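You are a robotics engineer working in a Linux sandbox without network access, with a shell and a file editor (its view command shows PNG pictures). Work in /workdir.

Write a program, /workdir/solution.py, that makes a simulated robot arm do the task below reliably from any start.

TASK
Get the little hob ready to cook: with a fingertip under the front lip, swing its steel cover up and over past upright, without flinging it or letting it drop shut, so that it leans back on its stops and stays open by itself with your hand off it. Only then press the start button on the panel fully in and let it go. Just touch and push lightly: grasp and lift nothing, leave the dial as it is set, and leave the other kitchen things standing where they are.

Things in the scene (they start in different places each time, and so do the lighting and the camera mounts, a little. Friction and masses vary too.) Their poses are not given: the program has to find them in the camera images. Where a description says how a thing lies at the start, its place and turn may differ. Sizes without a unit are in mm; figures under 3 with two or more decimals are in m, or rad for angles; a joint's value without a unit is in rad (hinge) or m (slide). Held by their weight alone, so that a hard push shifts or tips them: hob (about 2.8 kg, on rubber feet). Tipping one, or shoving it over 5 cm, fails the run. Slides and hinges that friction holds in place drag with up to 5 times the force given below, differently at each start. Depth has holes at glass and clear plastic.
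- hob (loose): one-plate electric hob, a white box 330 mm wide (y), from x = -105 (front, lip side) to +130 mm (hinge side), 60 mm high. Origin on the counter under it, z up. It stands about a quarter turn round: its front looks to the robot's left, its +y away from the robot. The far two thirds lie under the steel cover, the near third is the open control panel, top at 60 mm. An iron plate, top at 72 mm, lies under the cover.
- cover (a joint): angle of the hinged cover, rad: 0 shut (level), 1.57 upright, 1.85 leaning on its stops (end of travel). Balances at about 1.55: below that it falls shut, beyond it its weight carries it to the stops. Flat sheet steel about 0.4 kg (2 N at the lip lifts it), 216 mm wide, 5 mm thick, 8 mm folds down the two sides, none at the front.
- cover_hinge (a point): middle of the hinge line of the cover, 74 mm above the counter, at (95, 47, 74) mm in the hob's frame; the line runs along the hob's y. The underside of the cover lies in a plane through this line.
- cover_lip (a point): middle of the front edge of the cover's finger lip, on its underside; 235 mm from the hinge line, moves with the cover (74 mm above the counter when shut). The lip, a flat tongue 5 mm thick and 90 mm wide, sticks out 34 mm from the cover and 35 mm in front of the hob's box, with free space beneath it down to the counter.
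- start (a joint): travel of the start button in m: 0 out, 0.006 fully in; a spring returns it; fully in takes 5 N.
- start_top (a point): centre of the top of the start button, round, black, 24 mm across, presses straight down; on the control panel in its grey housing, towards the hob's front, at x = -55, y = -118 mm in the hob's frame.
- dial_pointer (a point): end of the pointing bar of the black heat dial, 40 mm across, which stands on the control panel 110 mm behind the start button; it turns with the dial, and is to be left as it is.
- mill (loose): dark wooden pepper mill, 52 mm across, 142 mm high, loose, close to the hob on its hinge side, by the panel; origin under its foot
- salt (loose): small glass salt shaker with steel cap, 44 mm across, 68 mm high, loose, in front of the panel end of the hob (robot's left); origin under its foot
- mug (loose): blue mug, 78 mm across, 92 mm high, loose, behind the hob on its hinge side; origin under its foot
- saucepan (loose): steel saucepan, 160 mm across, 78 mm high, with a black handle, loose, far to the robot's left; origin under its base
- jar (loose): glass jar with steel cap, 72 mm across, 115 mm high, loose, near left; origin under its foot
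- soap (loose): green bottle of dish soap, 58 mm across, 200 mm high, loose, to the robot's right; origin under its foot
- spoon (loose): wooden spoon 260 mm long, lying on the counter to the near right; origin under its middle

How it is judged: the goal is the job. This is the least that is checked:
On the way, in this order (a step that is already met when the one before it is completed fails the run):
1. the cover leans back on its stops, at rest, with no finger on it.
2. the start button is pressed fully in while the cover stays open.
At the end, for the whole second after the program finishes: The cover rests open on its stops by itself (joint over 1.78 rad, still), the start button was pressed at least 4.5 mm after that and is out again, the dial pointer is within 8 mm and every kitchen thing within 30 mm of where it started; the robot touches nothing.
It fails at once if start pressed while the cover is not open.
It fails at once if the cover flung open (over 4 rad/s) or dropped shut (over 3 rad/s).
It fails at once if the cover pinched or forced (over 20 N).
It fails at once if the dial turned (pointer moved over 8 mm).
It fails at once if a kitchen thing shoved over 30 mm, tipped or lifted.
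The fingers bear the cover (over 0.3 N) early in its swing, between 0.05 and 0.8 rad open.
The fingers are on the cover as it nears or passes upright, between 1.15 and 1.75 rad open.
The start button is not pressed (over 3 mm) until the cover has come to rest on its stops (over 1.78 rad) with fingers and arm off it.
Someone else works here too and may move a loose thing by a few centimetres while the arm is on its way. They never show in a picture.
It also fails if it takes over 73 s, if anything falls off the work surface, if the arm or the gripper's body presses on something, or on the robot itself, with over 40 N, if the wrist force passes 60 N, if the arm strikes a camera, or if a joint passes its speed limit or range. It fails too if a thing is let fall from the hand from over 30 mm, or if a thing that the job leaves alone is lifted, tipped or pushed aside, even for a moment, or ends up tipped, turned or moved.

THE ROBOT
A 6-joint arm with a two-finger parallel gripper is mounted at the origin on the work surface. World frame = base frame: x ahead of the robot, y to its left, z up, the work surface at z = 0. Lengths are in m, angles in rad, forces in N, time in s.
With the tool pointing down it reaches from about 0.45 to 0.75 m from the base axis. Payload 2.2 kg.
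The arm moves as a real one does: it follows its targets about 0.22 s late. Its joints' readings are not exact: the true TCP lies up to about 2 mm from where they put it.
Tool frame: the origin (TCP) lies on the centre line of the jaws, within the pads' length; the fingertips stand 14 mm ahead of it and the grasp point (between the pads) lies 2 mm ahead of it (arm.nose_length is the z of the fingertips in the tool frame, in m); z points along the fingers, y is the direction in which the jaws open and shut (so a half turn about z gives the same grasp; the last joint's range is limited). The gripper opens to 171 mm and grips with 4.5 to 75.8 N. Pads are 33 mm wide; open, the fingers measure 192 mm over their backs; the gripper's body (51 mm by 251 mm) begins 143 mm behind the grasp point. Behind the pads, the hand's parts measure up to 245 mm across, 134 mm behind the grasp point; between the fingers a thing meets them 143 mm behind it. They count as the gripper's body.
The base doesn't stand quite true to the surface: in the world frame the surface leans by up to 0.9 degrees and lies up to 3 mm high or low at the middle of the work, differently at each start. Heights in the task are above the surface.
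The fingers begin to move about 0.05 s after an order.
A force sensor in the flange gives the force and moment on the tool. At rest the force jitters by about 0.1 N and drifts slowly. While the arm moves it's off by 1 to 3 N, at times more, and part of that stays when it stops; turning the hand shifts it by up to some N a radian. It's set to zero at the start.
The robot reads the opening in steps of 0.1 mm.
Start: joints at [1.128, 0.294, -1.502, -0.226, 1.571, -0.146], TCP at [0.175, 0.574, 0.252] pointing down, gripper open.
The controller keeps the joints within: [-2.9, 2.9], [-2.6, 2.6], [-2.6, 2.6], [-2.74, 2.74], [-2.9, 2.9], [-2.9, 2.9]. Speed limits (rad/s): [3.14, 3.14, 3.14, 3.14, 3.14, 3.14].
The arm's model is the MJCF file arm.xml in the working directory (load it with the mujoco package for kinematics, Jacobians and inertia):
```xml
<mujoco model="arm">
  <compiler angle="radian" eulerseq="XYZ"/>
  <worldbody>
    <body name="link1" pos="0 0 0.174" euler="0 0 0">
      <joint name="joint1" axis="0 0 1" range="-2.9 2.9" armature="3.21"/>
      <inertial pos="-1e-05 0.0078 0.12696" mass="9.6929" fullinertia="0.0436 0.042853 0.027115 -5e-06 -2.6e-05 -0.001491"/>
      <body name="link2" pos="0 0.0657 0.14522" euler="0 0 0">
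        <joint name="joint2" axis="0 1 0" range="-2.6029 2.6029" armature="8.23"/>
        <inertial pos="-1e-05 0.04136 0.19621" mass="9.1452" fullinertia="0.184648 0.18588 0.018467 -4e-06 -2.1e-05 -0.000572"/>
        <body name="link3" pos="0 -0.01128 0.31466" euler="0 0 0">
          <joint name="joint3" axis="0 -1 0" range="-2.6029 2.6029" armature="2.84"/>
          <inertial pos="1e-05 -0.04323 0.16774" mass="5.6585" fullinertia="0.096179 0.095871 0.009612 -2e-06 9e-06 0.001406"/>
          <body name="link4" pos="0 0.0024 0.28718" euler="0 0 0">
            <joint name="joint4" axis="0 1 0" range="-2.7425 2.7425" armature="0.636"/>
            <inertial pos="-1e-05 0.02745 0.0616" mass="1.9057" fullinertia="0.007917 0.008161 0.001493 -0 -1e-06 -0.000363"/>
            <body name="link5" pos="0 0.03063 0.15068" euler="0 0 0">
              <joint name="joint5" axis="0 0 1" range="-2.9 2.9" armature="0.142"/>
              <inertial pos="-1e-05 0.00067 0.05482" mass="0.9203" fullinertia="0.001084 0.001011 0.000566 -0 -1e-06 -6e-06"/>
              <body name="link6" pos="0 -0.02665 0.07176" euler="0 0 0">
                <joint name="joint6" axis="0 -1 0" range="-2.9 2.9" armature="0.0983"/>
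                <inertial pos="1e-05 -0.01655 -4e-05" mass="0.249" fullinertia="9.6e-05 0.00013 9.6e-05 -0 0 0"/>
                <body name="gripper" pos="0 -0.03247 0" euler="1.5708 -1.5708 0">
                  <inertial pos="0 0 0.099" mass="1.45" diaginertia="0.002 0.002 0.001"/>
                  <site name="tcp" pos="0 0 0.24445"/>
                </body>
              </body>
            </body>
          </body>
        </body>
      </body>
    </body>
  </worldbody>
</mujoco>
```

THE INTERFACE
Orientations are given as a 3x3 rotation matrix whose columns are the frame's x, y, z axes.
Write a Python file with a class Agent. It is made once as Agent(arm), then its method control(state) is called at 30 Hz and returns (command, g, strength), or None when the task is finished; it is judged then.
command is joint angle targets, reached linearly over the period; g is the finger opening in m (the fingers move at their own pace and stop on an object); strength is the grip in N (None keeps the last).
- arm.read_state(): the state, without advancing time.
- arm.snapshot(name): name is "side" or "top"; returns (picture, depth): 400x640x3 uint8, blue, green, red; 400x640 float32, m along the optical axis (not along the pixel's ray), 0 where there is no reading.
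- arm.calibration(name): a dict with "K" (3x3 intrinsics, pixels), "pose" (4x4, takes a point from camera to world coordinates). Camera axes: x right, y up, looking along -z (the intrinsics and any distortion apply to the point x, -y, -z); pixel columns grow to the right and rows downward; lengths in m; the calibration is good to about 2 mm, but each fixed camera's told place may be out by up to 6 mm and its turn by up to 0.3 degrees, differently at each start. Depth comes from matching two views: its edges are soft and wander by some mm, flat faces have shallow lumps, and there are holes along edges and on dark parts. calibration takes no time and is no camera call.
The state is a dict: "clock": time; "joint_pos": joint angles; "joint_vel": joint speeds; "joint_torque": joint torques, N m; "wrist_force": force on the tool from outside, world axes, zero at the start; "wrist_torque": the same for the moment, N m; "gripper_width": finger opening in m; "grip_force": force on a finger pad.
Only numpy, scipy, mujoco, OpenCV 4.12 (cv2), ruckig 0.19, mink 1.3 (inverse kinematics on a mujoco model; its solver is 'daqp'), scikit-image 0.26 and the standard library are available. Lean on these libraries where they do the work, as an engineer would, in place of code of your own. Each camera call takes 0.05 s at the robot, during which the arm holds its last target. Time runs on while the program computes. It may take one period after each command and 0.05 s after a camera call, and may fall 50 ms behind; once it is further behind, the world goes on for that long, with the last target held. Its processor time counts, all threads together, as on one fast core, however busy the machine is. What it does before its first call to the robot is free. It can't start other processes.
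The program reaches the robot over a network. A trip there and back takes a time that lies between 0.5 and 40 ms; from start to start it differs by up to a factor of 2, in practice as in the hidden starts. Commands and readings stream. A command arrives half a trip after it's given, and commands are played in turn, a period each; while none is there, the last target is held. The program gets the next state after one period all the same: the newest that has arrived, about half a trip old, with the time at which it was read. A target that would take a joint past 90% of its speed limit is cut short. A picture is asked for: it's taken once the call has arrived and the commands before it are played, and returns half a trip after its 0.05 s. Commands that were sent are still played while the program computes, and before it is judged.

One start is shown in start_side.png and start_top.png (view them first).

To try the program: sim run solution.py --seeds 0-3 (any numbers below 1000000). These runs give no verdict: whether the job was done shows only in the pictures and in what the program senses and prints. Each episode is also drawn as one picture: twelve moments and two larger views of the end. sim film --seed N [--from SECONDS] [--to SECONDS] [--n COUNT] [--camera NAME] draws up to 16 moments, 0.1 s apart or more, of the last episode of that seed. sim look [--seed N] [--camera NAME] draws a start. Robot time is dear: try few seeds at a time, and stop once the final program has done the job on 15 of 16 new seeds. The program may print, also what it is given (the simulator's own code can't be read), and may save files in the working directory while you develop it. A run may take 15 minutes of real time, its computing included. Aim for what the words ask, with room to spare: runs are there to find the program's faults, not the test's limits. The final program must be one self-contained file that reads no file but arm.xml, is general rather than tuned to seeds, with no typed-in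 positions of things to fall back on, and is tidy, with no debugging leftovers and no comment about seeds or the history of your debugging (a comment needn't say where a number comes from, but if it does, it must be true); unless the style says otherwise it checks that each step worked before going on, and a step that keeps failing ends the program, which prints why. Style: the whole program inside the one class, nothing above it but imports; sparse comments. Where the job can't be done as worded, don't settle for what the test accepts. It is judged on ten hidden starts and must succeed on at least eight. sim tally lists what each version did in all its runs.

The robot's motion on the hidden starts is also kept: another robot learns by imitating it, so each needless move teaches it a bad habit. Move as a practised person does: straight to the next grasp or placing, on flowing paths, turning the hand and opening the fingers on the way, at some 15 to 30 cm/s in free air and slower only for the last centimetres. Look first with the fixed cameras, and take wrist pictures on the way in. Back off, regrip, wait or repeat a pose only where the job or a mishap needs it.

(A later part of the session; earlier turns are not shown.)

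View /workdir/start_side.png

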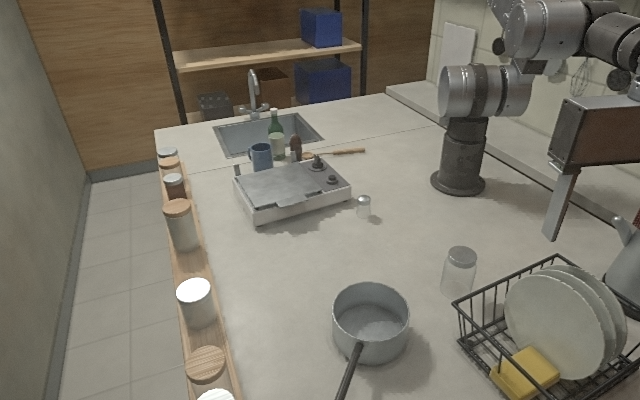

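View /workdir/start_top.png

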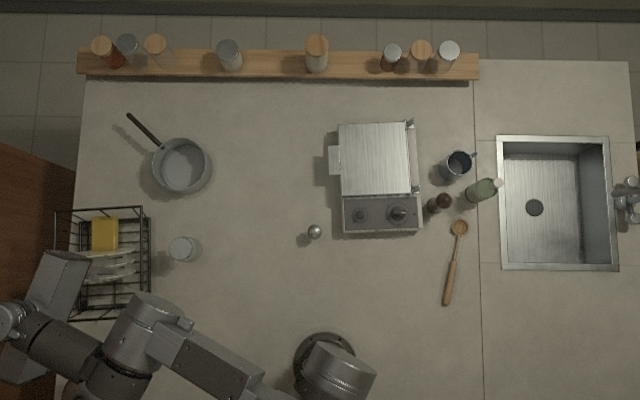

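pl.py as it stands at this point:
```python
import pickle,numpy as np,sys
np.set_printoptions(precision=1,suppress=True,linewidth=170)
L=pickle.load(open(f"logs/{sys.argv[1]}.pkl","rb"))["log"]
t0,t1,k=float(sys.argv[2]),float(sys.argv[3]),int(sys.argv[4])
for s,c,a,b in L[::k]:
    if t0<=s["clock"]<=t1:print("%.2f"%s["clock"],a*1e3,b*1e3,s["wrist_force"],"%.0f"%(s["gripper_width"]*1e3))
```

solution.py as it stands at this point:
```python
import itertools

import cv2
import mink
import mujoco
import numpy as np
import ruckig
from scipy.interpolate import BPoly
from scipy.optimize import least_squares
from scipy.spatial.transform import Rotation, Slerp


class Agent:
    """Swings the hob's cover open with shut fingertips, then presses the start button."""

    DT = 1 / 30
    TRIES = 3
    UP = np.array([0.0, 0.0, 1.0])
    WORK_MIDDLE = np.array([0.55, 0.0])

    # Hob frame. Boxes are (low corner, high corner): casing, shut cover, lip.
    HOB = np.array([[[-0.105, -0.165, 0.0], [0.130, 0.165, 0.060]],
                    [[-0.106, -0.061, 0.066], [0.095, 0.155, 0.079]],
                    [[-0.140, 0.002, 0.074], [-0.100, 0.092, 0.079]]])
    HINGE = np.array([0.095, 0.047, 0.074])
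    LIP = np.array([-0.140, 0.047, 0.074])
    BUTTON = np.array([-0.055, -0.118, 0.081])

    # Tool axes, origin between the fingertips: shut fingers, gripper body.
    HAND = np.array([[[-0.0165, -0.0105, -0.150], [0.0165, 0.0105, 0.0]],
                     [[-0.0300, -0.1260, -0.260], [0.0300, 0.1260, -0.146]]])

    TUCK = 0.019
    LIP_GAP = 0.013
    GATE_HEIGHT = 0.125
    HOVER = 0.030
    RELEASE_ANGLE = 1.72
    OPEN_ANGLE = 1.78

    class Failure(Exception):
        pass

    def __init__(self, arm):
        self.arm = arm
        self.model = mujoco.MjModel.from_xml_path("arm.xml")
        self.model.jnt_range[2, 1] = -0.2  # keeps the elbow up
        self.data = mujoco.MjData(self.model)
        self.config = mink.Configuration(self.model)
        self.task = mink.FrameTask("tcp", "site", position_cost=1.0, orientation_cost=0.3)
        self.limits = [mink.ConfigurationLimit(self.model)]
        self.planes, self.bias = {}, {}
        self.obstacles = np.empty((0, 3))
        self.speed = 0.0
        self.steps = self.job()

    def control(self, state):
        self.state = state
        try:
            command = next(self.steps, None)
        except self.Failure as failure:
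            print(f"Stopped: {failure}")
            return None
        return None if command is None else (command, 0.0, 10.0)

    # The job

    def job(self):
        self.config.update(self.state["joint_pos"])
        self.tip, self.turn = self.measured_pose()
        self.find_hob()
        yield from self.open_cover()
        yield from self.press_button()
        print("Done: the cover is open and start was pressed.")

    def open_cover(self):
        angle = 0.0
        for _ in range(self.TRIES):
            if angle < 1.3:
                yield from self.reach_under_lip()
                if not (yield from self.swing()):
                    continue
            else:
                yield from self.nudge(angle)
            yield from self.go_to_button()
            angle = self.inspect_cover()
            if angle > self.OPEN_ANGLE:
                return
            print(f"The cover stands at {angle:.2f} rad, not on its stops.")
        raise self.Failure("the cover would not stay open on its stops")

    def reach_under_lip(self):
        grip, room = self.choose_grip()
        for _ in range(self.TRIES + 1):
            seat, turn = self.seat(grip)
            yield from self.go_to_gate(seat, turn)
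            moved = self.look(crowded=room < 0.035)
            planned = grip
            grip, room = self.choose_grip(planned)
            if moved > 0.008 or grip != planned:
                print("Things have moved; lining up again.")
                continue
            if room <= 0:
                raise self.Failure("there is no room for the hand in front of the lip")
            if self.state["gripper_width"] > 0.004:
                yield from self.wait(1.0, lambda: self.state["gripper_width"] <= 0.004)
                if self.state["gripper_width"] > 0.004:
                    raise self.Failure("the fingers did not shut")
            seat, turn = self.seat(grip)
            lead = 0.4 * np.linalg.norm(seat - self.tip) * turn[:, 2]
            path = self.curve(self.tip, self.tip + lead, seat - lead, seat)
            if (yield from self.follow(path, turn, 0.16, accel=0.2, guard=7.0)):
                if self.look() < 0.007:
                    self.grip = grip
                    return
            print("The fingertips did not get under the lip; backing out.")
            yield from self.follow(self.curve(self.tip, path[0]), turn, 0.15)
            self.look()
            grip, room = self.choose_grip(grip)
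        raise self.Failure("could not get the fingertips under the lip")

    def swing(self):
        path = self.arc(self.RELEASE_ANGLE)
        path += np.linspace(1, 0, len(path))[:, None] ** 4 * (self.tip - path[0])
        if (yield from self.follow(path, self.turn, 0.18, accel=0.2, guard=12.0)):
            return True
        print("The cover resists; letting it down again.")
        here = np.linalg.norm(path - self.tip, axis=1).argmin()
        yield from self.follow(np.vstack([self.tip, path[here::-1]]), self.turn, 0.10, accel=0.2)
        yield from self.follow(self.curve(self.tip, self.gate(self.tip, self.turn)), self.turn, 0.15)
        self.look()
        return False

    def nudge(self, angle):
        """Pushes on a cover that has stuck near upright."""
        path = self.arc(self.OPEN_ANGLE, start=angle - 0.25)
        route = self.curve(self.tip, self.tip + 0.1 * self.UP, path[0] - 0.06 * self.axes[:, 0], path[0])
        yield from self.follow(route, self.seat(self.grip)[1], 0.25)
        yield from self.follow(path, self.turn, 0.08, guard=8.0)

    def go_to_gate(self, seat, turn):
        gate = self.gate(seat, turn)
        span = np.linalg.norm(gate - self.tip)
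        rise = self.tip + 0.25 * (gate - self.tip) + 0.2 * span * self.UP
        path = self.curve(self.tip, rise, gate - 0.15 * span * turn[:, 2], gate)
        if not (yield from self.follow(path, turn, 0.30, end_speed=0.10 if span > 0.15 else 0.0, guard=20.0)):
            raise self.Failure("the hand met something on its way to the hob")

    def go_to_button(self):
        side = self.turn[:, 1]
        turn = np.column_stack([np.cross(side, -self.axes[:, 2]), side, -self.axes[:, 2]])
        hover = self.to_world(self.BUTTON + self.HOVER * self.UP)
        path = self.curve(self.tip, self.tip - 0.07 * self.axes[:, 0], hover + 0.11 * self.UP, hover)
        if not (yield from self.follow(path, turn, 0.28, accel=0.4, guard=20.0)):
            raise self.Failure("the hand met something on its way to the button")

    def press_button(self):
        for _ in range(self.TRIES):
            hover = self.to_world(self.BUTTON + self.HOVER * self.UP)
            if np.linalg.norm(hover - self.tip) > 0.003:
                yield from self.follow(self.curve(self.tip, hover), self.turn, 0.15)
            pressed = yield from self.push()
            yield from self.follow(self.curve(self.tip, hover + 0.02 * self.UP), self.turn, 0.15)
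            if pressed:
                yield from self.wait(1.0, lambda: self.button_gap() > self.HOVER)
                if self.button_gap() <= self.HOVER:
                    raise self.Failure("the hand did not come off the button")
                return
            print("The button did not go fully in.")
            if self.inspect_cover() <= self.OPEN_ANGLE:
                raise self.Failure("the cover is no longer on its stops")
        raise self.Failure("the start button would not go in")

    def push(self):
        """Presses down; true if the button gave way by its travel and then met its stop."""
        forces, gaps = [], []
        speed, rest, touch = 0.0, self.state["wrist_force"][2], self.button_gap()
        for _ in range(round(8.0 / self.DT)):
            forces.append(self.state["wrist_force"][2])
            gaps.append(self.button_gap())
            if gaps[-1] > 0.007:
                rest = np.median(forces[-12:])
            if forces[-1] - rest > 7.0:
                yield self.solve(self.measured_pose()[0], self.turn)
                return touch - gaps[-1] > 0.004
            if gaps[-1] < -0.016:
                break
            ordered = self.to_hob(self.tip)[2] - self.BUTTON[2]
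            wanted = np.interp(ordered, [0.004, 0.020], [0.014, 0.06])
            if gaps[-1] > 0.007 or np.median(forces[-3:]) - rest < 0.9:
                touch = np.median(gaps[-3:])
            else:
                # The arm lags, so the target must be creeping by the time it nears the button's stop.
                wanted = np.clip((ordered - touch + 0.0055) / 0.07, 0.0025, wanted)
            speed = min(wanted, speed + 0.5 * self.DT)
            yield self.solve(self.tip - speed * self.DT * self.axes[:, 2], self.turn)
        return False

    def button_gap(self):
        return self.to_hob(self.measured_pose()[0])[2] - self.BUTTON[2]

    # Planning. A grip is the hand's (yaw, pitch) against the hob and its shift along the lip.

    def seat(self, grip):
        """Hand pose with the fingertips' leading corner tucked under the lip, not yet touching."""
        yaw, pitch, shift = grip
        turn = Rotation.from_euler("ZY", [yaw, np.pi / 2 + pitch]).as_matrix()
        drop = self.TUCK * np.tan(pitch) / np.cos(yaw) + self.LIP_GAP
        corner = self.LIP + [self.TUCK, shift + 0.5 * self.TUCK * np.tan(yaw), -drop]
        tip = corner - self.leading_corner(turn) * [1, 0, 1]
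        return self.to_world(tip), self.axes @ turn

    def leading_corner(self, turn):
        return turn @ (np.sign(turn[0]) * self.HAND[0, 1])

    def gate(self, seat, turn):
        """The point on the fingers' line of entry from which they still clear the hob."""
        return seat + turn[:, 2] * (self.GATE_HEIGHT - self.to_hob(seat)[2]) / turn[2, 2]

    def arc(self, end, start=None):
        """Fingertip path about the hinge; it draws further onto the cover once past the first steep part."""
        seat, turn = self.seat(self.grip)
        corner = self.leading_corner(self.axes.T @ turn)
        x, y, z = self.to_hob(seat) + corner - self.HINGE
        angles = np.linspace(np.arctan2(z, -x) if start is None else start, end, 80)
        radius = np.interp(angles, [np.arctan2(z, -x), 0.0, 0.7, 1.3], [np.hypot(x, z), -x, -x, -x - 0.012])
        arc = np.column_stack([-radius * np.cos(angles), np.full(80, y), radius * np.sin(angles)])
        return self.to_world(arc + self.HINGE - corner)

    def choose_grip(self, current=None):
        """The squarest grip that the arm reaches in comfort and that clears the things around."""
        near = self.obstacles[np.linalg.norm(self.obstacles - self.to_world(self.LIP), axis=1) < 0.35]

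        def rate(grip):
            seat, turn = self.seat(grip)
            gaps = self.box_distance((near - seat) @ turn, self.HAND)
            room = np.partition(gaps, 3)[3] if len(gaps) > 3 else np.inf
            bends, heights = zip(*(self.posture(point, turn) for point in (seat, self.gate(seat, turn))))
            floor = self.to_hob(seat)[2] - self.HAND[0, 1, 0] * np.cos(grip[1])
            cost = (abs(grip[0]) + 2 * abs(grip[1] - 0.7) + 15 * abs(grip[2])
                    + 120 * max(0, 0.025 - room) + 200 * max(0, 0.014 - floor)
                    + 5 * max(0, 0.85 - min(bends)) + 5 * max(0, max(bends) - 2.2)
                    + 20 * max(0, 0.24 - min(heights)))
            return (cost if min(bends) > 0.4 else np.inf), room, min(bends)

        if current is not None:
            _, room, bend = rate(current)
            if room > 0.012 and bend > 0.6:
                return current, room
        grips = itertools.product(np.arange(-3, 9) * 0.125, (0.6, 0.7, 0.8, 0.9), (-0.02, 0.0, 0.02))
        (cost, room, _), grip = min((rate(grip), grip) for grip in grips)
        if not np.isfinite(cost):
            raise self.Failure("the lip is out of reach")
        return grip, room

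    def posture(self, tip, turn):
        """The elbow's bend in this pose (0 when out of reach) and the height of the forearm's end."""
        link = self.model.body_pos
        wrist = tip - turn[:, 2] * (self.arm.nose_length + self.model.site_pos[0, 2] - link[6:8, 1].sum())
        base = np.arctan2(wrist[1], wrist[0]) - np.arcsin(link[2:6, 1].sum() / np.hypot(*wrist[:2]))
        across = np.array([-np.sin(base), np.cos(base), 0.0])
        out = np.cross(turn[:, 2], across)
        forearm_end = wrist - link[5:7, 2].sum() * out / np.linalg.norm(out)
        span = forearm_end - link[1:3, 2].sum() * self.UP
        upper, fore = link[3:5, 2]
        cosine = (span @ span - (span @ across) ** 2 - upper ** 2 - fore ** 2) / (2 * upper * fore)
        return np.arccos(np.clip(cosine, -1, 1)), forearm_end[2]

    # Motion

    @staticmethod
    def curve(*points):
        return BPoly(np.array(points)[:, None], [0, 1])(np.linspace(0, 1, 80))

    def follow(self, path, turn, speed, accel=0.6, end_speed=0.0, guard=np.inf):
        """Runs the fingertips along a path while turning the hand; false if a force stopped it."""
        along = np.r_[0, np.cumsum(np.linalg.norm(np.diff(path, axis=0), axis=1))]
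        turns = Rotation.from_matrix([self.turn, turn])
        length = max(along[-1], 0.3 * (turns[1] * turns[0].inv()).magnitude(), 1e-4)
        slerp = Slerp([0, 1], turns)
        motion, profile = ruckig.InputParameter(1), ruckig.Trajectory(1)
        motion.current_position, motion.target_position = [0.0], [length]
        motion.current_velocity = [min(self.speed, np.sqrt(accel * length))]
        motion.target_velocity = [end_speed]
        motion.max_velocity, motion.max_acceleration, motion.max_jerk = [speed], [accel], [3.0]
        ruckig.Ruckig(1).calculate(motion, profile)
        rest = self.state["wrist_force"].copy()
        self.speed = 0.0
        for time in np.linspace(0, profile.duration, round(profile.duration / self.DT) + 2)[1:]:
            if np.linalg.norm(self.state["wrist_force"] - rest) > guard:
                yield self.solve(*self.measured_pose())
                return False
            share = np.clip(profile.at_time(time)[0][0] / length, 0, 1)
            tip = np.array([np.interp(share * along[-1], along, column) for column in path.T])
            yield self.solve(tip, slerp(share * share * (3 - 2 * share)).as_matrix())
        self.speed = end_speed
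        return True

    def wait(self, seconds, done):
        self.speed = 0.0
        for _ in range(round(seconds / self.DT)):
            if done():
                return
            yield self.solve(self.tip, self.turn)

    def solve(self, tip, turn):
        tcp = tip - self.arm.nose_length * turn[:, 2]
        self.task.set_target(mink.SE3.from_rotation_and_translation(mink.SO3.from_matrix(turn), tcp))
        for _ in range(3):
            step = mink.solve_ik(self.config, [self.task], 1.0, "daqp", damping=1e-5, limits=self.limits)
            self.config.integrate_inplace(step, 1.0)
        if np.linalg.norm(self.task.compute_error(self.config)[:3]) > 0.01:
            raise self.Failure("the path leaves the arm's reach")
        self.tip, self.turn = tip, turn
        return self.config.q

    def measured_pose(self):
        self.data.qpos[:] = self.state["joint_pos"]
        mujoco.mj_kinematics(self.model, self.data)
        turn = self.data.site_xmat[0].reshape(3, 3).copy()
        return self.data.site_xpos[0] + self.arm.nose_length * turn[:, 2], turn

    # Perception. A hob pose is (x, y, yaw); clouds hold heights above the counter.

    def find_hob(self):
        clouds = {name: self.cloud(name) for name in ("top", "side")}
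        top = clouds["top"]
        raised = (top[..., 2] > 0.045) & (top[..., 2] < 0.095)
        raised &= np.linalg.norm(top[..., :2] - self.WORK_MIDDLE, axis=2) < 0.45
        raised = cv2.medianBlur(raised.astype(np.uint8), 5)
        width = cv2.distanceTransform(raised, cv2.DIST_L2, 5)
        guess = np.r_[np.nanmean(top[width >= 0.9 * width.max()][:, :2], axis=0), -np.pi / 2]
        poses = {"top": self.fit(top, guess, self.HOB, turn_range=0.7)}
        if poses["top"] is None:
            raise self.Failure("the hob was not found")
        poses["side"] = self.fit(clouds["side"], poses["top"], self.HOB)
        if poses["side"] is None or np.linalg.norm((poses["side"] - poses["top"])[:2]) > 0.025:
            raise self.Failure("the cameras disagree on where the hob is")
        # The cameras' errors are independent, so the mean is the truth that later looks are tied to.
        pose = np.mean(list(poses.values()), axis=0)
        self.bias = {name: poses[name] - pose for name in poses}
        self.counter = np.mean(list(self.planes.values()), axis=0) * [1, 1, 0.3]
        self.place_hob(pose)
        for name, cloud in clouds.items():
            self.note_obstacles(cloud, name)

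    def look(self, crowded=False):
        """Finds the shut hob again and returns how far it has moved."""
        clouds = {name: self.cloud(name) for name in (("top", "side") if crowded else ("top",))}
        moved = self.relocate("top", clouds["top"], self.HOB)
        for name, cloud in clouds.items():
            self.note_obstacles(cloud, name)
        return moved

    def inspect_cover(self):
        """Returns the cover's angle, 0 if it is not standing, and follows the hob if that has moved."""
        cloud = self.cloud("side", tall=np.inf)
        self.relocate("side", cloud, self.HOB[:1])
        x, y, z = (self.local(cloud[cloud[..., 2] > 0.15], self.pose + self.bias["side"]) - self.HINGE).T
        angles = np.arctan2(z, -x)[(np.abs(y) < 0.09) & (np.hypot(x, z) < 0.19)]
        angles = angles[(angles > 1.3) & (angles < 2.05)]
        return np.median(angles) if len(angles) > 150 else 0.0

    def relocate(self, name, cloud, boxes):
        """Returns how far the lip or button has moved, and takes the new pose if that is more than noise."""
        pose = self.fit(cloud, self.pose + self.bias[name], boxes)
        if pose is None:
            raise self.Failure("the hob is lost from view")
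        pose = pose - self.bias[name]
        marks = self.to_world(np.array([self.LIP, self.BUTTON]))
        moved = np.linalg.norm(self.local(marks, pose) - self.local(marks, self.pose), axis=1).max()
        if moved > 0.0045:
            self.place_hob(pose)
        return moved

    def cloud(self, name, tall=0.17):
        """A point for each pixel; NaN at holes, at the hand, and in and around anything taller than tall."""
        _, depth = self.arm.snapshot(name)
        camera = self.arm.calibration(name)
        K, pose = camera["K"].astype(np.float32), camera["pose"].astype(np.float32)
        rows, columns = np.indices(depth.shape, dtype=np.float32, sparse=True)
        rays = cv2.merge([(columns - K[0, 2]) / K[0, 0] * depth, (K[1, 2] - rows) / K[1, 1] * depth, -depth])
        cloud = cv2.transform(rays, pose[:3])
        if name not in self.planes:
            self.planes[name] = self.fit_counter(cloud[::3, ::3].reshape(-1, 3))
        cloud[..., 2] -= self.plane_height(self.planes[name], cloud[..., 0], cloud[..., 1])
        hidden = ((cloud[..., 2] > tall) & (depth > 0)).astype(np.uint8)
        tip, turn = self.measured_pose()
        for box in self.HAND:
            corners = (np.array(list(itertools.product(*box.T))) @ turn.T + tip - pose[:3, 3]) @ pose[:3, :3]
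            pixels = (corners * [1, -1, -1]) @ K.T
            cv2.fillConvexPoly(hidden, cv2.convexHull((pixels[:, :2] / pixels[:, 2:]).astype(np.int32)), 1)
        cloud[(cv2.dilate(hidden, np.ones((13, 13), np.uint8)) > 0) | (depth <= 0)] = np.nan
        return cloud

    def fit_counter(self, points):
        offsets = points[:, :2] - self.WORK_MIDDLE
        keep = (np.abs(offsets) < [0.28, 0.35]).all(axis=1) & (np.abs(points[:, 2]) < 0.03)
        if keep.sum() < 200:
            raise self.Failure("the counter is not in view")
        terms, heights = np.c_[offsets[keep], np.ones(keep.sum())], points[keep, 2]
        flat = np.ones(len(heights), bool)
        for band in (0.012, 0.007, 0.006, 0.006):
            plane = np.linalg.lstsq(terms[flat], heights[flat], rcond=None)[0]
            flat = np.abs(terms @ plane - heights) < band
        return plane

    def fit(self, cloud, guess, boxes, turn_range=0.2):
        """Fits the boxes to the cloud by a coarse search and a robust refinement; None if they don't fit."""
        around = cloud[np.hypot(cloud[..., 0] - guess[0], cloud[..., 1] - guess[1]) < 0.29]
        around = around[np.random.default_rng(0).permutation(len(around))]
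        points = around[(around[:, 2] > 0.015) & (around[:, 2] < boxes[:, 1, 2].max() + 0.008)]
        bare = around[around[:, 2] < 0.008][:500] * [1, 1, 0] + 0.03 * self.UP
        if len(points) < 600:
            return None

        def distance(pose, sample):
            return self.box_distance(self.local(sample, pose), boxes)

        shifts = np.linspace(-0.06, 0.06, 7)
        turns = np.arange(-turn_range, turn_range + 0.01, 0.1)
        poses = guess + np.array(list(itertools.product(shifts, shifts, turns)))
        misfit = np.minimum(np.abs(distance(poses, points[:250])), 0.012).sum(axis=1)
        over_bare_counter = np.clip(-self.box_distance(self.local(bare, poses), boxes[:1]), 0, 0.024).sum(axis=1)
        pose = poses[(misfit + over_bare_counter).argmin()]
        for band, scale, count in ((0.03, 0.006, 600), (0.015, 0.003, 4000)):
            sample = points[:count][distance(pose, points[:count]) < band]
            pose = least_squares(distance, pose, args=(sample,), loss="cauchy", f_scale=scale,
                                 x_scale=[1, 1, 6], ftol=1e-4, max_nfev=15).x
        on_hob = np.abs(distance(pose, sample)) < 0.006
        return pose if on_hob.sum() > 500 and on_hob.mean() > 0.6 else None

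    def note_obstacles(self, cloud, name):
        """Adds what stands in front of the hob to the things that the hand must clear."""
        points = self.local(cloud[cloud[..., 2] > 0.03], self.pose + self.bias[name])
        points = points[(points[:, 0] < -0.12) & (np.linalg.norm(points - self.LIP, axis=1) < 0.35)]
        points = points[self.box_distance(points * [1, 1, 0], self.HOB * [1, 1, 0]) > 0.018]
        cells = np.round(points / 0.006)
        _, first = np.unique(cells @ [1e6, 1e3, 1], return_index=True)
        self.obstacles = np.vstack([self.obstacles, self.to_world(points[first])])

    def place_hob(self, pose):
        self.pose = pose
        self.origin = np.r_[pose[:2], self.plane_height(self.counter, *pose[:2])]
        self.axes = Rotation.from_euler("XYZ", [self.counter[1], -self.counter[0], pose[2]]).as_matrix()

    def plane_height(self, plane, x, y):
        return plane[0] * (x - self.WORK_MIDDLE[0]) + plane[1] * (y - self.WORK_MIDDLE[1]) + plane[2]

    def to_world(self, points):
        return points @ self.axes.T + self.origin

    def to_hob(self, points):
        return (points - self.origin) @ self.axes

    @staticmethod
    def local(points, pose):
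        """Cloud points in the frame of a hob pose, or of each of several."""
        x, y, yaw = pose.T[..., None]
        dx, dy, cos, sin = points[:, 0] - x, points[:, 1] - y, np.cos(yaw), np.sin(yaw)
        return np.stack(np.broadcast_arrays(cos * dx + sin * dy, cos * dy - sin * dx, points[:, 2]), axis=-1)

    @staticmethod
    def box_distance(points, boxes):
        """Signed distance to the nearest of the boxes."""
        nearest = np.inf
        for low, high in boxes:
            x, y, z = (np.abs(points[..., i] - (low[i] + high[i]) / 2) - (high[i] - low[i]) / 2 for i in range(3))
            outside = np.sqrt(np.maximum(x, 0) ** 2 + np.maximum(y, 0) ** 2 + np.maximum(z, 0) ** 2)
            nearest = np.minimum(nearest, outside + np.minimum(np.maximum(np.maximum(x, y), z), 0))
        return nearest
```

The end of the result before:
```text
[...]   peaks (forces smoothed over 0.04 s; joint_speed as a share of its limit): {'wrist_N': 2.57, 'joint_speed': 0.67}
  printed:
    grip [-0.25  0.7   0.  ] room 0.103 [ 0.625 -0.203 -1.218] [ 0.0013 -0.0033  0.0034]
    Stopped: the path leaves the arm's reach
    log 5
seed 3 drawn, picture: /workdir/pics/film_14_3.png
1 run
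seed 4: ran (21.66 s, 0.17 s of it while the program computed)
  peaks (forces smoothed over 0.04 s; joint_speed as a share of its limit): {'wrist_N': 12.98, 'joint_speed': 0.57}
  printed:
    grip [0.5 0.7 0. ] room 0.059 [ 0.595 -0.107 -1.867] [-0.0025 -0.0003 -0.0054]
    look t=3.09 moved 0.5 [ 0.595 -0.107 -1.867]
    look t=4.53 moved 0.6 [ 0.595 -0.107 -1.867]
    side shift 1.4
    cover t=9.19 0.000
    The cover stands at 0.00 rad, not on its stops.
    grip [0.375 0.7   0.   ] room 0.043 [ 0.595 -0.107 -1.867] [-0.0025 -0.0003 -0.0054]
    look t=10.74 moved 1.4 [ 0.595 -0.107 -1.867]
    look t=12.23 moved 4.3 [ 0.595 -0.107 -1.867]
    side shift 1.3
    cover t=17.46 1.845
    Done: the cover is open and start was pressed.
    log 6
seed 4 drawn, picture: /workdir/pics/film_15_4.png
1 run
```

```bash
cd /workdir; sed -i 's/if moved > 0.0045:/if moved > 0.006:/; s/if moved > 0.008 or/if moved > 0.010 or/; s/self.look() < 0.007/self.look() < 0.010/' solution.py
cat solution.py tail.py - > devA.py <<'E'
B2=Agent
class Agent(B2):
    def find_hob(s):
        super().find_hob(); s.place_hob(s.pose+[.025,-.03,.1])
    def choose_grip(s,*a):
        g,r=super().choose_grip(*a); return (.875,.6,0.),r
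E
sim run devA.py --seeds 2-2; python3 pl.py 7 2.5 9.5 4
```

```text
seed 2: ran (15.13 s, 0.11 s of it while the program computed)
  peaks (forces smoothed over 0.04 s; joint_speed as a share of its limit): {'wrist_N': 12.27, 'joint_speed': 0.6}
  printed:
    grip [0.375 0.7   0.   ] room 0.046 [ 0.618 -0.029 -1.689] [ 0.0002 -0.0019 -0.0026]
    look t=2.76 moved 44.5 [ 5.920e-01  1.000e-03 -1.778e+00]
    Things have moved; lining up again.
    look t=3.36 moved 1.8 [ 5.920e-01  1.000e-03 -1.778e+00]
    look t=5.44 moved 2.9 [ 5.920e-01  1.000e-03 -1.778e+00]
    side shift 1.6
    cover t=10.70 1.875
    Done: the cover is open and start was pressed.
    log 7
seed 2 drawn, picture: /workdir/pics/film_16_2.png
1 run
2.62 [-231.7  -57.6  130.1] [-260.5  -87.4  150.1] [-0.   1.2 -0.4] 1
2.76 [-199.1  -40.2  126. ] [-213.3  -59.2  137.9] [-0.1  4.2 -2.1] 1
2.96 [-211.5  -45.6  127.9] [-200.1  -43.   125.7] [-0.4  0.9 -1. ] 1
3.09 [-222.3  -50.1  126.7] [-203.2  -42.8  124.7] [-0.4  1.5 -0.2] 1
3.23 [-226.3  -51.   124.6] [-214.2  -45.3  126.7] [ 0.   1.6 -0.1] 1
3.36 [-226.1  -50.7  124.3] [-223.4  -47.9  127.9] [-0.   2.8  0.8] 1
3.61 [-225.2  -49.6  123.3] [-225.9  -50.2  124.8] [-0.2  1.5  0.8] 1
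3.74 [-222.4  -46.3  120.4] [-225.9  -50.   124.8] [-0.1  1.6  0.9] 1
3.88 [-217.9  -40.8  115.5] [-225.2  -48.9  123.1] [-0.9  2.8  1.3] 1
4.01 [-211.4  -33.1  108.7] [-221.9  -45.1  119.7] [ 0.4  3.2 -0.1] 1
4.14 [-203.2  -23.2   99.8] [-216.8  -39.2  114.4] [-1.6  2.3  0.5] 1
4.28 [-193.1  -11.2   89.1] [-210.3  -31.1  107.5] [0.1 2.8 1. ] 1
4.41 [-182.     2.2   77.2] [-202.   -20.9   98.4] [-1.4  2.9  0.2] 1
4.54 [-170.8   15.5   65.3] [-192.    -8.8   87.5] [-1.7  2.4  1. ] 1
4.67 [-160.3   28.1   54.1] [-181.1    4.1   75.7] [-0.5  2.3  1.5] 1
4.81 [-151.6   38.5   44.8] [-170.    17.1   63.8] [ 0.7  3.7 -0.7] 1
4.94 [-144.7   46.8   37.5] [-159.6   28.9   52.8] [-0.3  1.7 -0.3] 1
5.08 [-139.7   52.8   32.1] [-151.    38.9   43.6] [ 0.   2.3 -0.9] 1
5.21 [-136.5   56.6   28.6] [-144.3   46.7   36.4] [-1.   1.5 -1. ] 1
5.34 [-135.1   58.3   27.2] [-139.7   52.5   32. ] [-0.8  2.3 -0.1] 1
5.53 [-135.    58.4   27.2] [-136.2   56.9   28.3] [-1.4  2.6 -0. ] 1
5.67 [-135.2   58.4   29.9] [-135.7   57.9   27.8] [-0.7  2.3 -0. ] 1
5.80 [-135.5   58.4   35.9] [-135.4   58.2   28. ] [-0.7  2.2  0.2] 1
5.93 [-135.6   58.4   45.5] [-135.6   58.3   31.2] [-1.4  1.6 -0.8] 1
6.07 [-135.2   58.4   58.6] [-135.7   58.4   37.9] [-1.4  2.4 -0.1] 1
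6.20 [-134.5   58.4   75.2] [-136.1   58.    46.8] [ 1.8  3.1 -3.7] 1
6.33 [-132.2   58.4   95.1] [-135.6   58.2   60.6] [ 0.9  3.  -3.6] 1
6.47 [-127.3   58.4  117.7] [-134.3   58.2   77.4] [-0.   3.7 -2.9] 1
6.60 [-119.7   58.4  140.3] [-131.5   58.3   97.8] [-1.2  1.2 -3.7] 1
6.73 [-109.7   58.4  161.8] [-126.4   58.4  120.2] [ 1.6  3.3 -3.9] 1
6.87 [-97.4  58.4 182.2] [-118.6   58.5  142.6] [ 0.4  3.3 -1.3] 1
7.00 [-82.8  58.4 200.9] [-108.4   58.5  164. ] [ 0.8  2.1 -2.5] 1
7.13 [-64.9  58.4 216.5] [-95.8  58.3 183.8] [ 2.   3.3 -2.3] 1
7.27 [-45.3  58.4 229.9] [-80.8  58.4 202.4] [-0.8  2.9  0.4] 1
7.40 [-24.3  58.4 241.1] [-63.6  58.6 219.1] [-0.9  5.8  0. ] 1
7.53 [ -2.2  58.4 249.8] [-43.8  58.7 232.5] [0.5 4.3 0.6] 1
7.67 [ 20.8  58.4 255.9] [-22.6  58.8 243.8] [1.  4.9 0.5] 1
7.80 [ 43.5  58.4 260.9] [ -0.2  58.8 252.5] [-1.1  4.4  1.2] 1
7.93 [ 63.3  58.4 263.6] [ 22.9  58.8 258.7] [-1.4  3.   0.8] 1
8.07 [ 79.9  58.4 264.4] [ 44.9  58.8 263.6] [-1.7  4.3  2.5] 1
8.20 [ 93.   58.4 264. ] [ 64.4  58.7 266.7] [-0.4  2.4  0.1] 1
8.33 [102.5  58.4 263.2] [ 80.7  58.6 267.9] [-0.3  2.5  0.1] 1
8.47 [108.6  58.4 262.5] [ 93.2  58.6 266.8] [1.  1.1 0.1] 1
8.60 [111.2  58.4 262.1] [102.2  58.5 264.3] [ 0.2  1.9 -1.1] 1
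8.73 [111.2  58.4 262.1] [107.8  58.4 262.9] [ 0.3  1.9 -1.5] 1
8.87 [107.6  58.2 262.1] [110.   58.4 262.5] [-0.   2.2  0.4] 1
9.00 [ 97.7  56.3 261.6] [109.9  58.4 262.4] [-0.4  1.9  0.4] 1
9.13 [ 82.1  49.8 259.8] [105.2  57.5 260.4] [-0.5  0.2 -1.5] 1
9.27 [ 62.6  36.7 255.9] [ 94.2  54.7 259.9] [ 0.3  1.2 -1.1] 1
9.40 [ 40.4  16.6 248.8] [ 78.3  47.  256.9] [-0.1  2.2  0.5] 1
```

```bash
cd /workdir; python3 - <<'E'
s=open("solution.py").read()
s=s.replace('''        yield from self.open_cover()
        yield from self.press_button()
        print("Done: the cover is open and start was pressed.")''','''        angle = yield from self.open_cover()
        travel = yield from self.press_button()
        print(f"Done: the cover leans at {angle:.2f} rad and start went in {1000 * travel:.1f} mm to its stop.")''')
s=s.replace('''            if angle > self.OPEN_ANGLE:
                return
''','''            if angle > self.OPEN_ANGLE:
                return angle
''')
s=s.replace("pressed = yield from self.push()","travel = yield from self.push()").replace("            if pressed:\n","            if travel > 0.004:\n")
s=s.replace('''off the button")
                return
''','''off the button")
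                return travel
''')
s=s.replace('"""Presses down; true if the button gave way by its travel and then met its stop."""','"""Presses down to a hard stop and returns the travel from first touch; 0 if there was no stop."""')
s=s.replace("return touch - gaps[-1] > 0.004","return touch - gaps[-1]").replace('''self.axes[:, 2], self.turn)
        return False''','''self.axes[:, 2], self.turn)
        return 0.0''')
s=s.replace("so the mean is the truth that later looks are tied to","so their mean is the best estimate; later looks are tied to it")
s=s.replace('''        self.counter = np.mean''','''        # The counter is known to lie near z = 0, more closely than the cameras can tell.
        self.counter = np.mean''')
open("solution.py","w").write(s)
E
sed -n 60,215p solution.py; sim run solution.py --seeds 100-103
```

```text
        except self.Failure as failure:
            print(f"Stopped: {failure}")
            return None
        return None if command is None else (command, 0.0, 10.0)

    # The job

    def job(self):
        self.config.update(self.state["joint_pos"])
        self.tip, self.turn = self.measured_pose()
        self.find_hob()
        angle = yield from self.open_cover()
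        travel = yield from self.press_button()
        print(f"Done: the cover leans at {angle:.2f} rad and start went in {1000 * travel:.1f} mm to its stop.")

    def open_cover(self):
        angle = 0.0
        for _ in range(self.TRIES):
            if angle < 1.3:
                yield from self.reach_under_lip()
                if not (yield from self.swing()):
                    continue
            else:
                yield from self.nudge(angle)
            yield from self.go_to_button()
            angle = self.inspect_cover()
            if angle > self.OPEN_ANGLE:
                return angle
            print(f"The cover stands at {angle:.2f} rad, not on its stops.")
        raise self.Failure("the cover would not stay open on its stops")

    def reach_under_lip(self):
        grip, room = self.choose_grip()
        for _ in range(self.TRIES + 1):
            seat, turn = self.seat(grip)
            yield from self.go_to_gate(seat, turn)
            moved = self.look(crowded=room < 0.035)
            planned = grip
            grip, room = self.choose_grip(planned)
            if moved > 0.010 or grip != planned:
                print("Things have moved; lining up again.")
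                continue
            if room <= 0:
                raise self.Failure("there is no room for the hand in front of the lip")
            if self.state["gripper_width"] > 0.004:
                yield from self.wait(1.0, lambda: self.state["gripper_width"] <= 0.004)
                if self.state["gripper_width"] > 0.004:
                    raise self.Failure("the fingers did not shut")
            seat, turn = self.seat(grip)
            lead = 0.4 * np.linalg.norm(seat - self.tip) * turn[:, 2]
            path = self.curve(self.tip, self.tip + lead, seat - lead, seat)
            if (yield from self.follow(path, turn, 0.16, accel=0.2, guard=7.0)):
                if self.look() < 0.010:
                    self.grip = grip
                    return
            print("The fingertips did not get under the lip; backing out.")
            yield from self.follow(self.curve(self.tip, path[0]), turn, 0.15)
            self.look()
            grip, room = self.choose_grip(grip)
        raise self.Failure("could not get the fingertips under the lip")

    def swing(self):
        path = self.arc(self.RELEASE_ANGLE)
        path += np.linspace(1, 0, len(path))[:, None] ** 4 * (self.tip - path[0])
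        if (yield from self.follow(path, self.turn, 0.18, accel=0.2, guard=12.0)):
            return True
        print("The cover resists; letting it down again.")
        here = np.linalg.norm(path - self.tip, axis=1).argmin()
        yield from self.follow(np.vstack([self.tip, path[here::-1]]), self.turn, 0.10, accel=0.2)
        yield from self.follow(self.curve(self.tip, self.gate(self.tip, self.turn)), self.turn, 0.15)
        self.look()
        return False

    def nudge(self, angle):
        """Pushes on a cover that has stuck near upright."""
        path = self.arc(self.OPEN_ANGLE, start=angle - 0.25)
        route = self.curve(self.tip, self.tip + 0.1 * self.UP, path[0] - 0.06 * self.axes[:, 0], path[0])
        yield from self.follow(route, self.seat(self.grip)[1], 0.25)
        yield from self.follow(path, self.turn, 0.08, guard=8.0)

    def go_to_gate(self, seat, turn):
        gate = self.gate(seat, turn)
        span = np.linalg.norm(gate - self.tip)
        rise = self.tip + 0.25 * (gate - self.tip) + 0.2 * span * self.UP
        path = self.curve(self.tip, rise, gate - 0.15 * span * turn[:, 2], gate)
        if not (yield from self.follow(path, turn, 0.30, end_speed=0.10 if span > 0.15 else 0.0, guard=20.0)):
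            raise self.Failure("the hand met something on its way to the hob")

    def go_to_button(self):
        side = self.turn[:, 1]
        turn = np.column_stack([np.cross(side, -self.axes[:, 2]), side, -self.axes[:, 2]])
        hover = self.to_world(self.BUTTON + self.HOVER * self.UP)
        path = self.curve(self.tip, self.tip - 0.07 * self.axes[:, 0], hover + 0.11 * self.UP, hover)
        if not (yield from self.follow(path, turn, 0.28, accel=0.4, guard=20.0)):
            raise self.Failure("the hand met something on its way to the button")

    def press_button(self):
        for _ in range(self.TRIES):
            hover = self.to_world(self.BUTTON + self.HOVER * self.UP)
            if np.linalg.norm(hover - self.tip) > 0.003:
                yield from self.follow(self.curve(self.tip, hover), self.turn, 0.15)
            travel = yield from self.push()
            yield from self.follow(self.curve(self.tip, hover + 0.02 * self.UP), self.turn, 0.15)
            if travel > 0.004:
                yield from self.wait(1.0, lambda: self.button_gap() > self.HOVER)
                if self.button_gap() <= self.HOVER:
                    raise self.Failure("the hand did not come off the button")
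                return travel
            print("The button did not go fully in.")
            if self.inspect_cover() <= self.OPEN_ANGLE:
                raise self.Failure("the cover is no longer on its stops")
        raise self.Failure("the start button would not go in")

    def push(self):
        """Presses down to a hard stop and returns the travel from first touch; 0 if there was no stop."""
        forces, gaps = [], []
        speed, rest, touch = 0.0, self.state["wrist_force"][2], self.button_gap()
        for _ in range(round(8.0 / self.DT)):
            forces.append(self.state["wrist_force"][2])
            gaps.append(self.button_gap())
            if gaps[-1] > 0.007:
                rest = np.median(forces[-12:])
            if forces[-1] - rest > 7.0:
                yield self.solve(self.measured_pose()[0], self.turn)
                return touch - gaps[-1]
            if gaps[-1] < -0.016:
                break
            ordered = self.to_hob(self.tip)[2] - self.BUTTON[2]
            wanted = np.interp(ordered, [0.004, 0.020], [0.014, 0.06])
            if gaps[-1] > 0.007 or np.median(forces[-3:]) - rest < 0.9:
                touch = np.median(gaps[-3:])
            else:
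                # The arm lags, so the target must be creeping by the time it nears the button's stop.
                wanted = np.clip((ordered - touch + 0.0055) / 0.07, 0.0025, wanted)
            speed = min(wanted, speed + 0.5 * self.DT)
            yield self.solve(self.tip - speed * self.DT * self.axes[:, 2], self.turn)
        return 0.0

    def button_gap(self):
        return self.to_hob(self.measured_pose()[0])[2] - self.BUTTON[2]

    # Planning. A grip is the hand's (yaw, pitch) against the hob and its shift along the lip.

    def seat(self, grip):
        """Hand pose with the fingertips' leading corner tucked under the lip, not yet touching."""
        yaw, pitch, shift = grip
        turn = Rotation.from_euler("ZY", [yaw, np.pi / 2 + pitch]).as_matrix()
        drop = self.TUCK * np.tan(pitch) / np.cos(yaw) + self.LIP_GAP
        corner = self.LIP + [self.TUCK, shift + 0.5 * self.TUCK * np.tan(yaw), -drop]
        tip = corner - self.leading_corner(turn) * [1, 0, 1]
        return self.to_world(tip), self.axes @ turn

    def leading_corner(self, turn):
        return turn @ (np.sign(turn[0]) * self.HAND[0, 1])

    def gate(self, seat, turn):
seed 100: ran (14.04 s, 0.12 s of it while the program computed)
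  peaks (forces smoothed over 0.04 s; joint_speed as a share of its limit): {'wrist_N': 13.69, 'joint_speed': 0.33}
  printed:
    Done: the cover leans at 1.85 rad and start went in 6.2 mm to its stop.
seed 101: ran (13.55 s, 0.12 s of it while the program computed)
  peaks (forces smoothed over 0.04 s; joint_speed as a share of its limit): {'wrist_N': 15.43, 'joint_speed': 0.35}
  printed:
    Done: the cover leans at 1.84 rad and start went in 5.6 mm to its stop.
seed 102: ran (14.49 s, 0.12 s of it while the program computed)
  peaks (forces smoothed over 0.04 s; joint_speed as a share of its limit): {'wrist_N': 13.73, 'joint_speed': 0.35}
  printed:
    Done: the cover leans at 1.86 rad and start went in 6.9 mm to its stop.
seed 103: ran (14.02 s, 0.11 s of it while the program computed)
  peaks (forces smoothed over 0.04 s; joint_speed as a share of its limit): {'wrist_N': 13.03, 'joint_speed': 0.34}
  printed:
    Done: the cover leans at 1.85 rad and start went in 6.3 mm to its stop.
seed 100 drawn, picture: /workdir/pics/film_20_100.png
seed 101 drawn, picture: /workdir/pics/film_20_101.png
seed 102 drawn, picture: /workdir/pics/film_20_102.png
seed 103 drawn, picture: /workdir/pics/film_20_103.png
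4 run
```

```bash
cd /workdir; sim run solution.py --seeds 104-109 | grep -v -e printed: ; sim run solution.py --seeds 110-115 | grep -v -e printed: ; sim tally
```

```text
seed 104: ran (13.82 s, 0.12 s of it while the program computed)
  peaks (forces smoothed over 0.04 s; joint_speed as a share of its limit): {'wrist_N': 14.27, 'joint_speed': 0.35}
    Done: the cover leans at 1.86 rad and start went in 6.0 mm to its stop.
seed 105: ran (13.67 s, 0.12 s of it while the program computed)
  peaks (forces smoothed over 0.04 s; joint_speed as a share of its limit): {'wrist_N': 12.66, 'joint_speed': 0.34}
    Done: the cover leans at 1.85 rad and start went in 5.9 mm to its stop.
seed 106: ran (13.78 s, 0.11 s of it while the program computed)
  peaks (forces smoothed over 0.04 s; joint_speed as a share of its limit): {'wrist_N': 14.43, 'joint_speed': 0.35}
    Done: the cover leans at 1.86 rad and start went in 6.3 mm to its stop.
seed 107: ran (14.38 s, 0.12 s of it while the program computed)
  peaks (forces smoothed over 0.04 s; joint_speed as a share of its limit): {'wrist_N': 11.39, 'joint_speed': 0.35}
    Done: the cover leans at 1.83 rad and start went in 6.3 mm to its stop.
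seed 108: ran (13.67 s, 0.09 s of it while the program computed)
  peaks (forces smoothed over 0.04 s; joint_speed as a share of its limit): {'wrist_N': 12.55, 'joint_speed': 0.35}
    Done: the cover leans at 1.87 rad and start went in 6.1 mm to its stop.
seed 109: ran (13.72 s, 0.09 s of it while the program computed)
  peaks (forces smoothed over 0.04 s; joint_speed as a share of its limit): {'wrist_N': 11.59, 'joint_speed': 0.31}
    Done: the cover leans at 1.84 rad and start went in 6.1 mm to its stop.
seed 104 drawn, picture: /workdir/pics/film_26_104.png
seed 105 drawn, picture: /workdir/pics/film_26_105.png
seed 106 drawn, picture: /workdir/pics/film_26_106.png
seed 107 drawn, picture: /workdir/pics/film_26_107.png
seed 108 drawn, picture: /workdir/pics/film_26_108.png
seed 109 drawn, picture: /workdir/pics/film_26_109.png
6 run
seed 110: ran (13.79 s, 0.12 s of it while the program computed)
  peaks (forces smoothed over 0.04 s; joint_speed as a share of its limit): {'wrist_N': 12.38, 'joint_speed': 0.35}
    Done: the cover leans at 1.85 rad and start went in 6.5 mm to its stop.
seed 111: ran (13.59 s, 0.12 s of it while the program computed)
  peaks (forces smoothed over 0.04 s; joint_speed as a share of its limit): {'wrist_N': 13.19, 'joint_speed': 0.35}
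    Done: the cover leans at 1.84 rad and start went in 6.1 mm to its stop.
seed 112: ran (14.04 s, 0.12 s of it while the program computed)
  peaks (forces smoothed over 0.04 s; joint_speed as a share of its limit): {'wrist_N': 12.53, 'joint_speed': 0.31}
    Done: the cover leans at 1.84 rad and start went in 6.2 mm to its stop.
seed 113: ran (13.71 s, 0.11 s of it while the program computed)
  peaks (forces smoothed over 0.04 s; joint_speed as a share of its limit): {'wrist_N': 13.82, 'joint_speed': 0.34}
    Done: the cover leans at 1.86 rad and start went in 6.1 mm to its stop.
seed 114: ran (13.97 s, 0.08 s of it while the program computed)
  peaks (forces smoothed over 0.04 s; joint_speed as a share of its limit): {'wrist_N': 14.13, 'joint_speed': 0.35}
    /workdir/solution.py:259: RuntimeWarning: invalid value encountered in arcsin
      base = np.arctan2(wrist[1], wrist[0]) - np.arcsin(link[2:6, 1].sum() / np.hypot(*wrist[:2]))
    Done: the cover leans at 1.83 rad and start went in 6.1 mm to its stop.
seed 115: ran (13.66 s, 0.09 s of it while the program computed)
  peaks (forces smoothed over 0.04 s; joint_speed as a share of its limit): {'wrist_N': 13.72, 'joint_speed': 0.34}
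    Done: the cover leans at 1.85 rad and start went in 6.5 mm to its stop.
seed 110 drawn, picture: /workdir/pics/film_32_110.png
seed 111 drawn, picture: /workdir/pics/film_32_111.png
seed 112 drawn, picture: /workdir/pics/film_32_112.png
seed 113 drawn, picture: /workdir/pics/film_32_113.png
seed 114 drawn, picture: /workdir/pics/film_32_114.png
seed 115 drawn, picture: /workdir/pics/film_32_115.png
6 run
version 1, grab.py: 1 runs, on seeds 0; peak wrist force 0 N, highest fall 0 mm, largest shift of a thing to be left alone 0 mm
version 2, grab.py: 7 runs, on seeds 1-7; peak wrist force 0 N, highest fall 0 mm, largest shift of a thing to be left alone 0 mm
version 3, dev.py: 1 runs, on seeds 1; peak wrist force 38 N, highest fall 0 mm, largest shift of a thing to be left alone 0 mm
version 4, dev.py: 2 runs, on seeds 5-6; peak wrist force 13 N, highest fall 0 mm, largest shift of a thing to be left alone 0 mm
version 5, dev.py: 2 runs, on seeds 0,7; peak wrist force 14 N, highest fall 0 mm, largest shift of a thing to be left alone 0 mm
version 6, devA.py: 1 runs, on seeds 3; peak wrist force 3 N, highest fall 0 mm, largest shift of a thing to be left alone 0 mm
version 7, devB.py: 1 runs, on seeds 4; peak wrist force 13 N, highest fall 0 mm, largest shift of a thing to be left alone 0 mm
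version 8, devA.py: 1 runs, on seeds 2; peak wrist force 12 N, highest fall 0 mm, largest shift of a thing to be left alone 0 mm
version 9, solution.py as it stands: 16 runs, on seeds 100-115; peak wrist force 15 N, highest fall 0 mm, largest shift of a thing to be left alone 0 mm
```

```bash
cd /workdir; python3 - <<'E'
s=open("solution.py").read()
s=s.replace('''        base = np.arctan2(wrist[1], wrist[0]) - np.arcsin(link[2:6, 1].sum() / np.hypot(*wrist[:2]))
''','''        offset, radius = link[2:6, 1].sum(), np.hypot(*wrist[:2])
        if radius <= offset:
            return 0.0, wrist[2]
        base = np.arctan2(wrist[1], wrist[0]) - np.arcsin(offset / radius)
''')
open("solution.py","w").write(s)
import cv2,glob,numpy as np
T=[]
for k in range(100,116):
    im=cv2.imread(glob.glob(f"pics/film_*_{k}.png")[0]);t=im[740:1060,720:1120].copy();cv2.putText(t,str(k),(5,20),0,.7,(0,255,255),2);T.append(t)
cv2.imwrite("a.png",np.vstack([np.hstack(T[i:i+4]) for i in range(0,16,4)]))
E
sim run solution.py --seeds 114-114; sim tally | tail -2; awk 'length>120' solution.py; head -12 solution.py
```

View /workdir/a.png

```text
seed 114: ran (13.97 s, 0.08 s of it while the program computed)
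  peaks (forces smoothed over 0.04 s; joint_speed as a share of its limit): {'wrist_N': 14.13, 'joint_speed': 0.35}
  printed:
    Done: the cover leans at 1.83 rad and start went in 6.1 mm to its stop.
seed 114 drawn, picture: /workdir/pics/film_33_114.png
1 run
version 9, solution.py: 16 runs, on seeds 100-115; peak wrist force 15 N, highest fall 0 mm, largest shift of a thing to be left alone 0 mm
version 10, solution.py as it stands: 1 runs, on seeds 114; peak wrist force 14 N, highest fall 0 mm, largest shift of a thing to be left alone 0 mm
import itertools

import cv2
import mink
import mujoco
import numpy as np
import ruckig
from scipy.interpolate import BPoly
from scipy.optimize import least_squares
from scipy.spatial.transform import Rotation, Slerp
```

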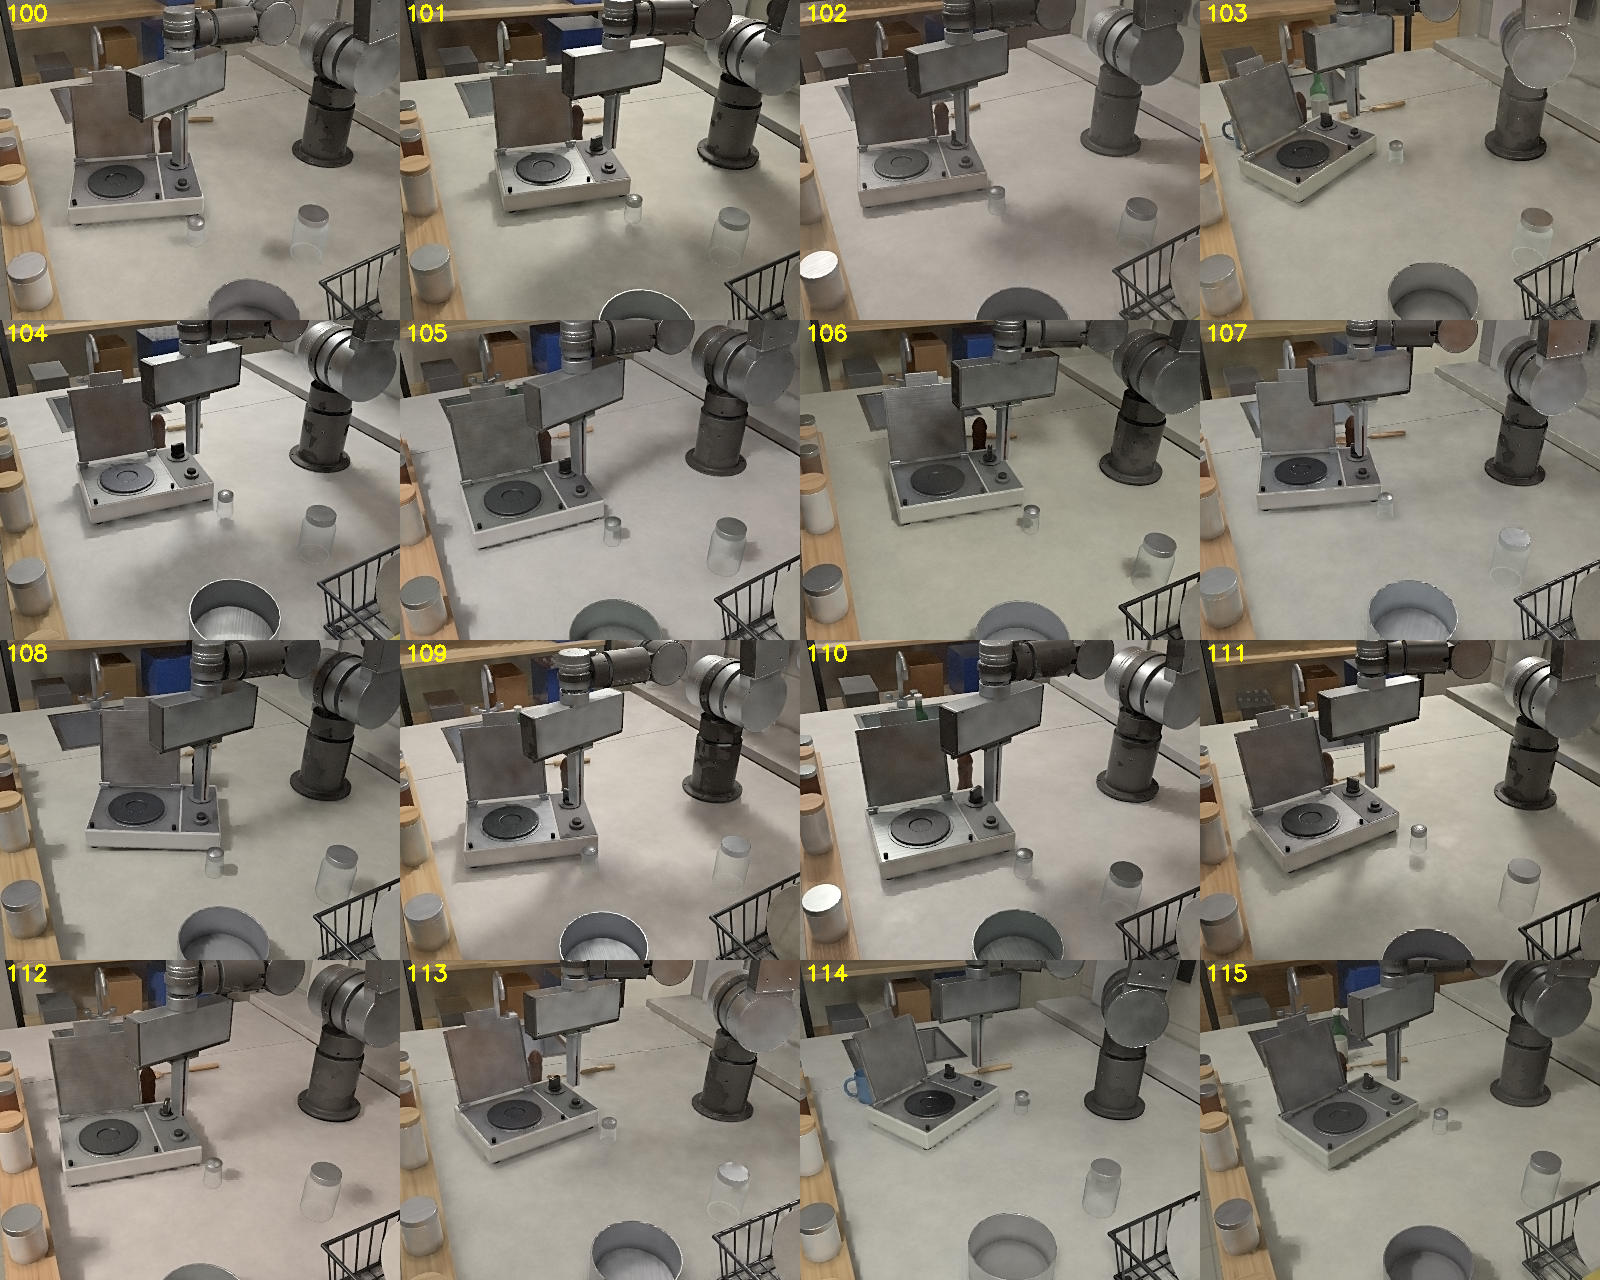

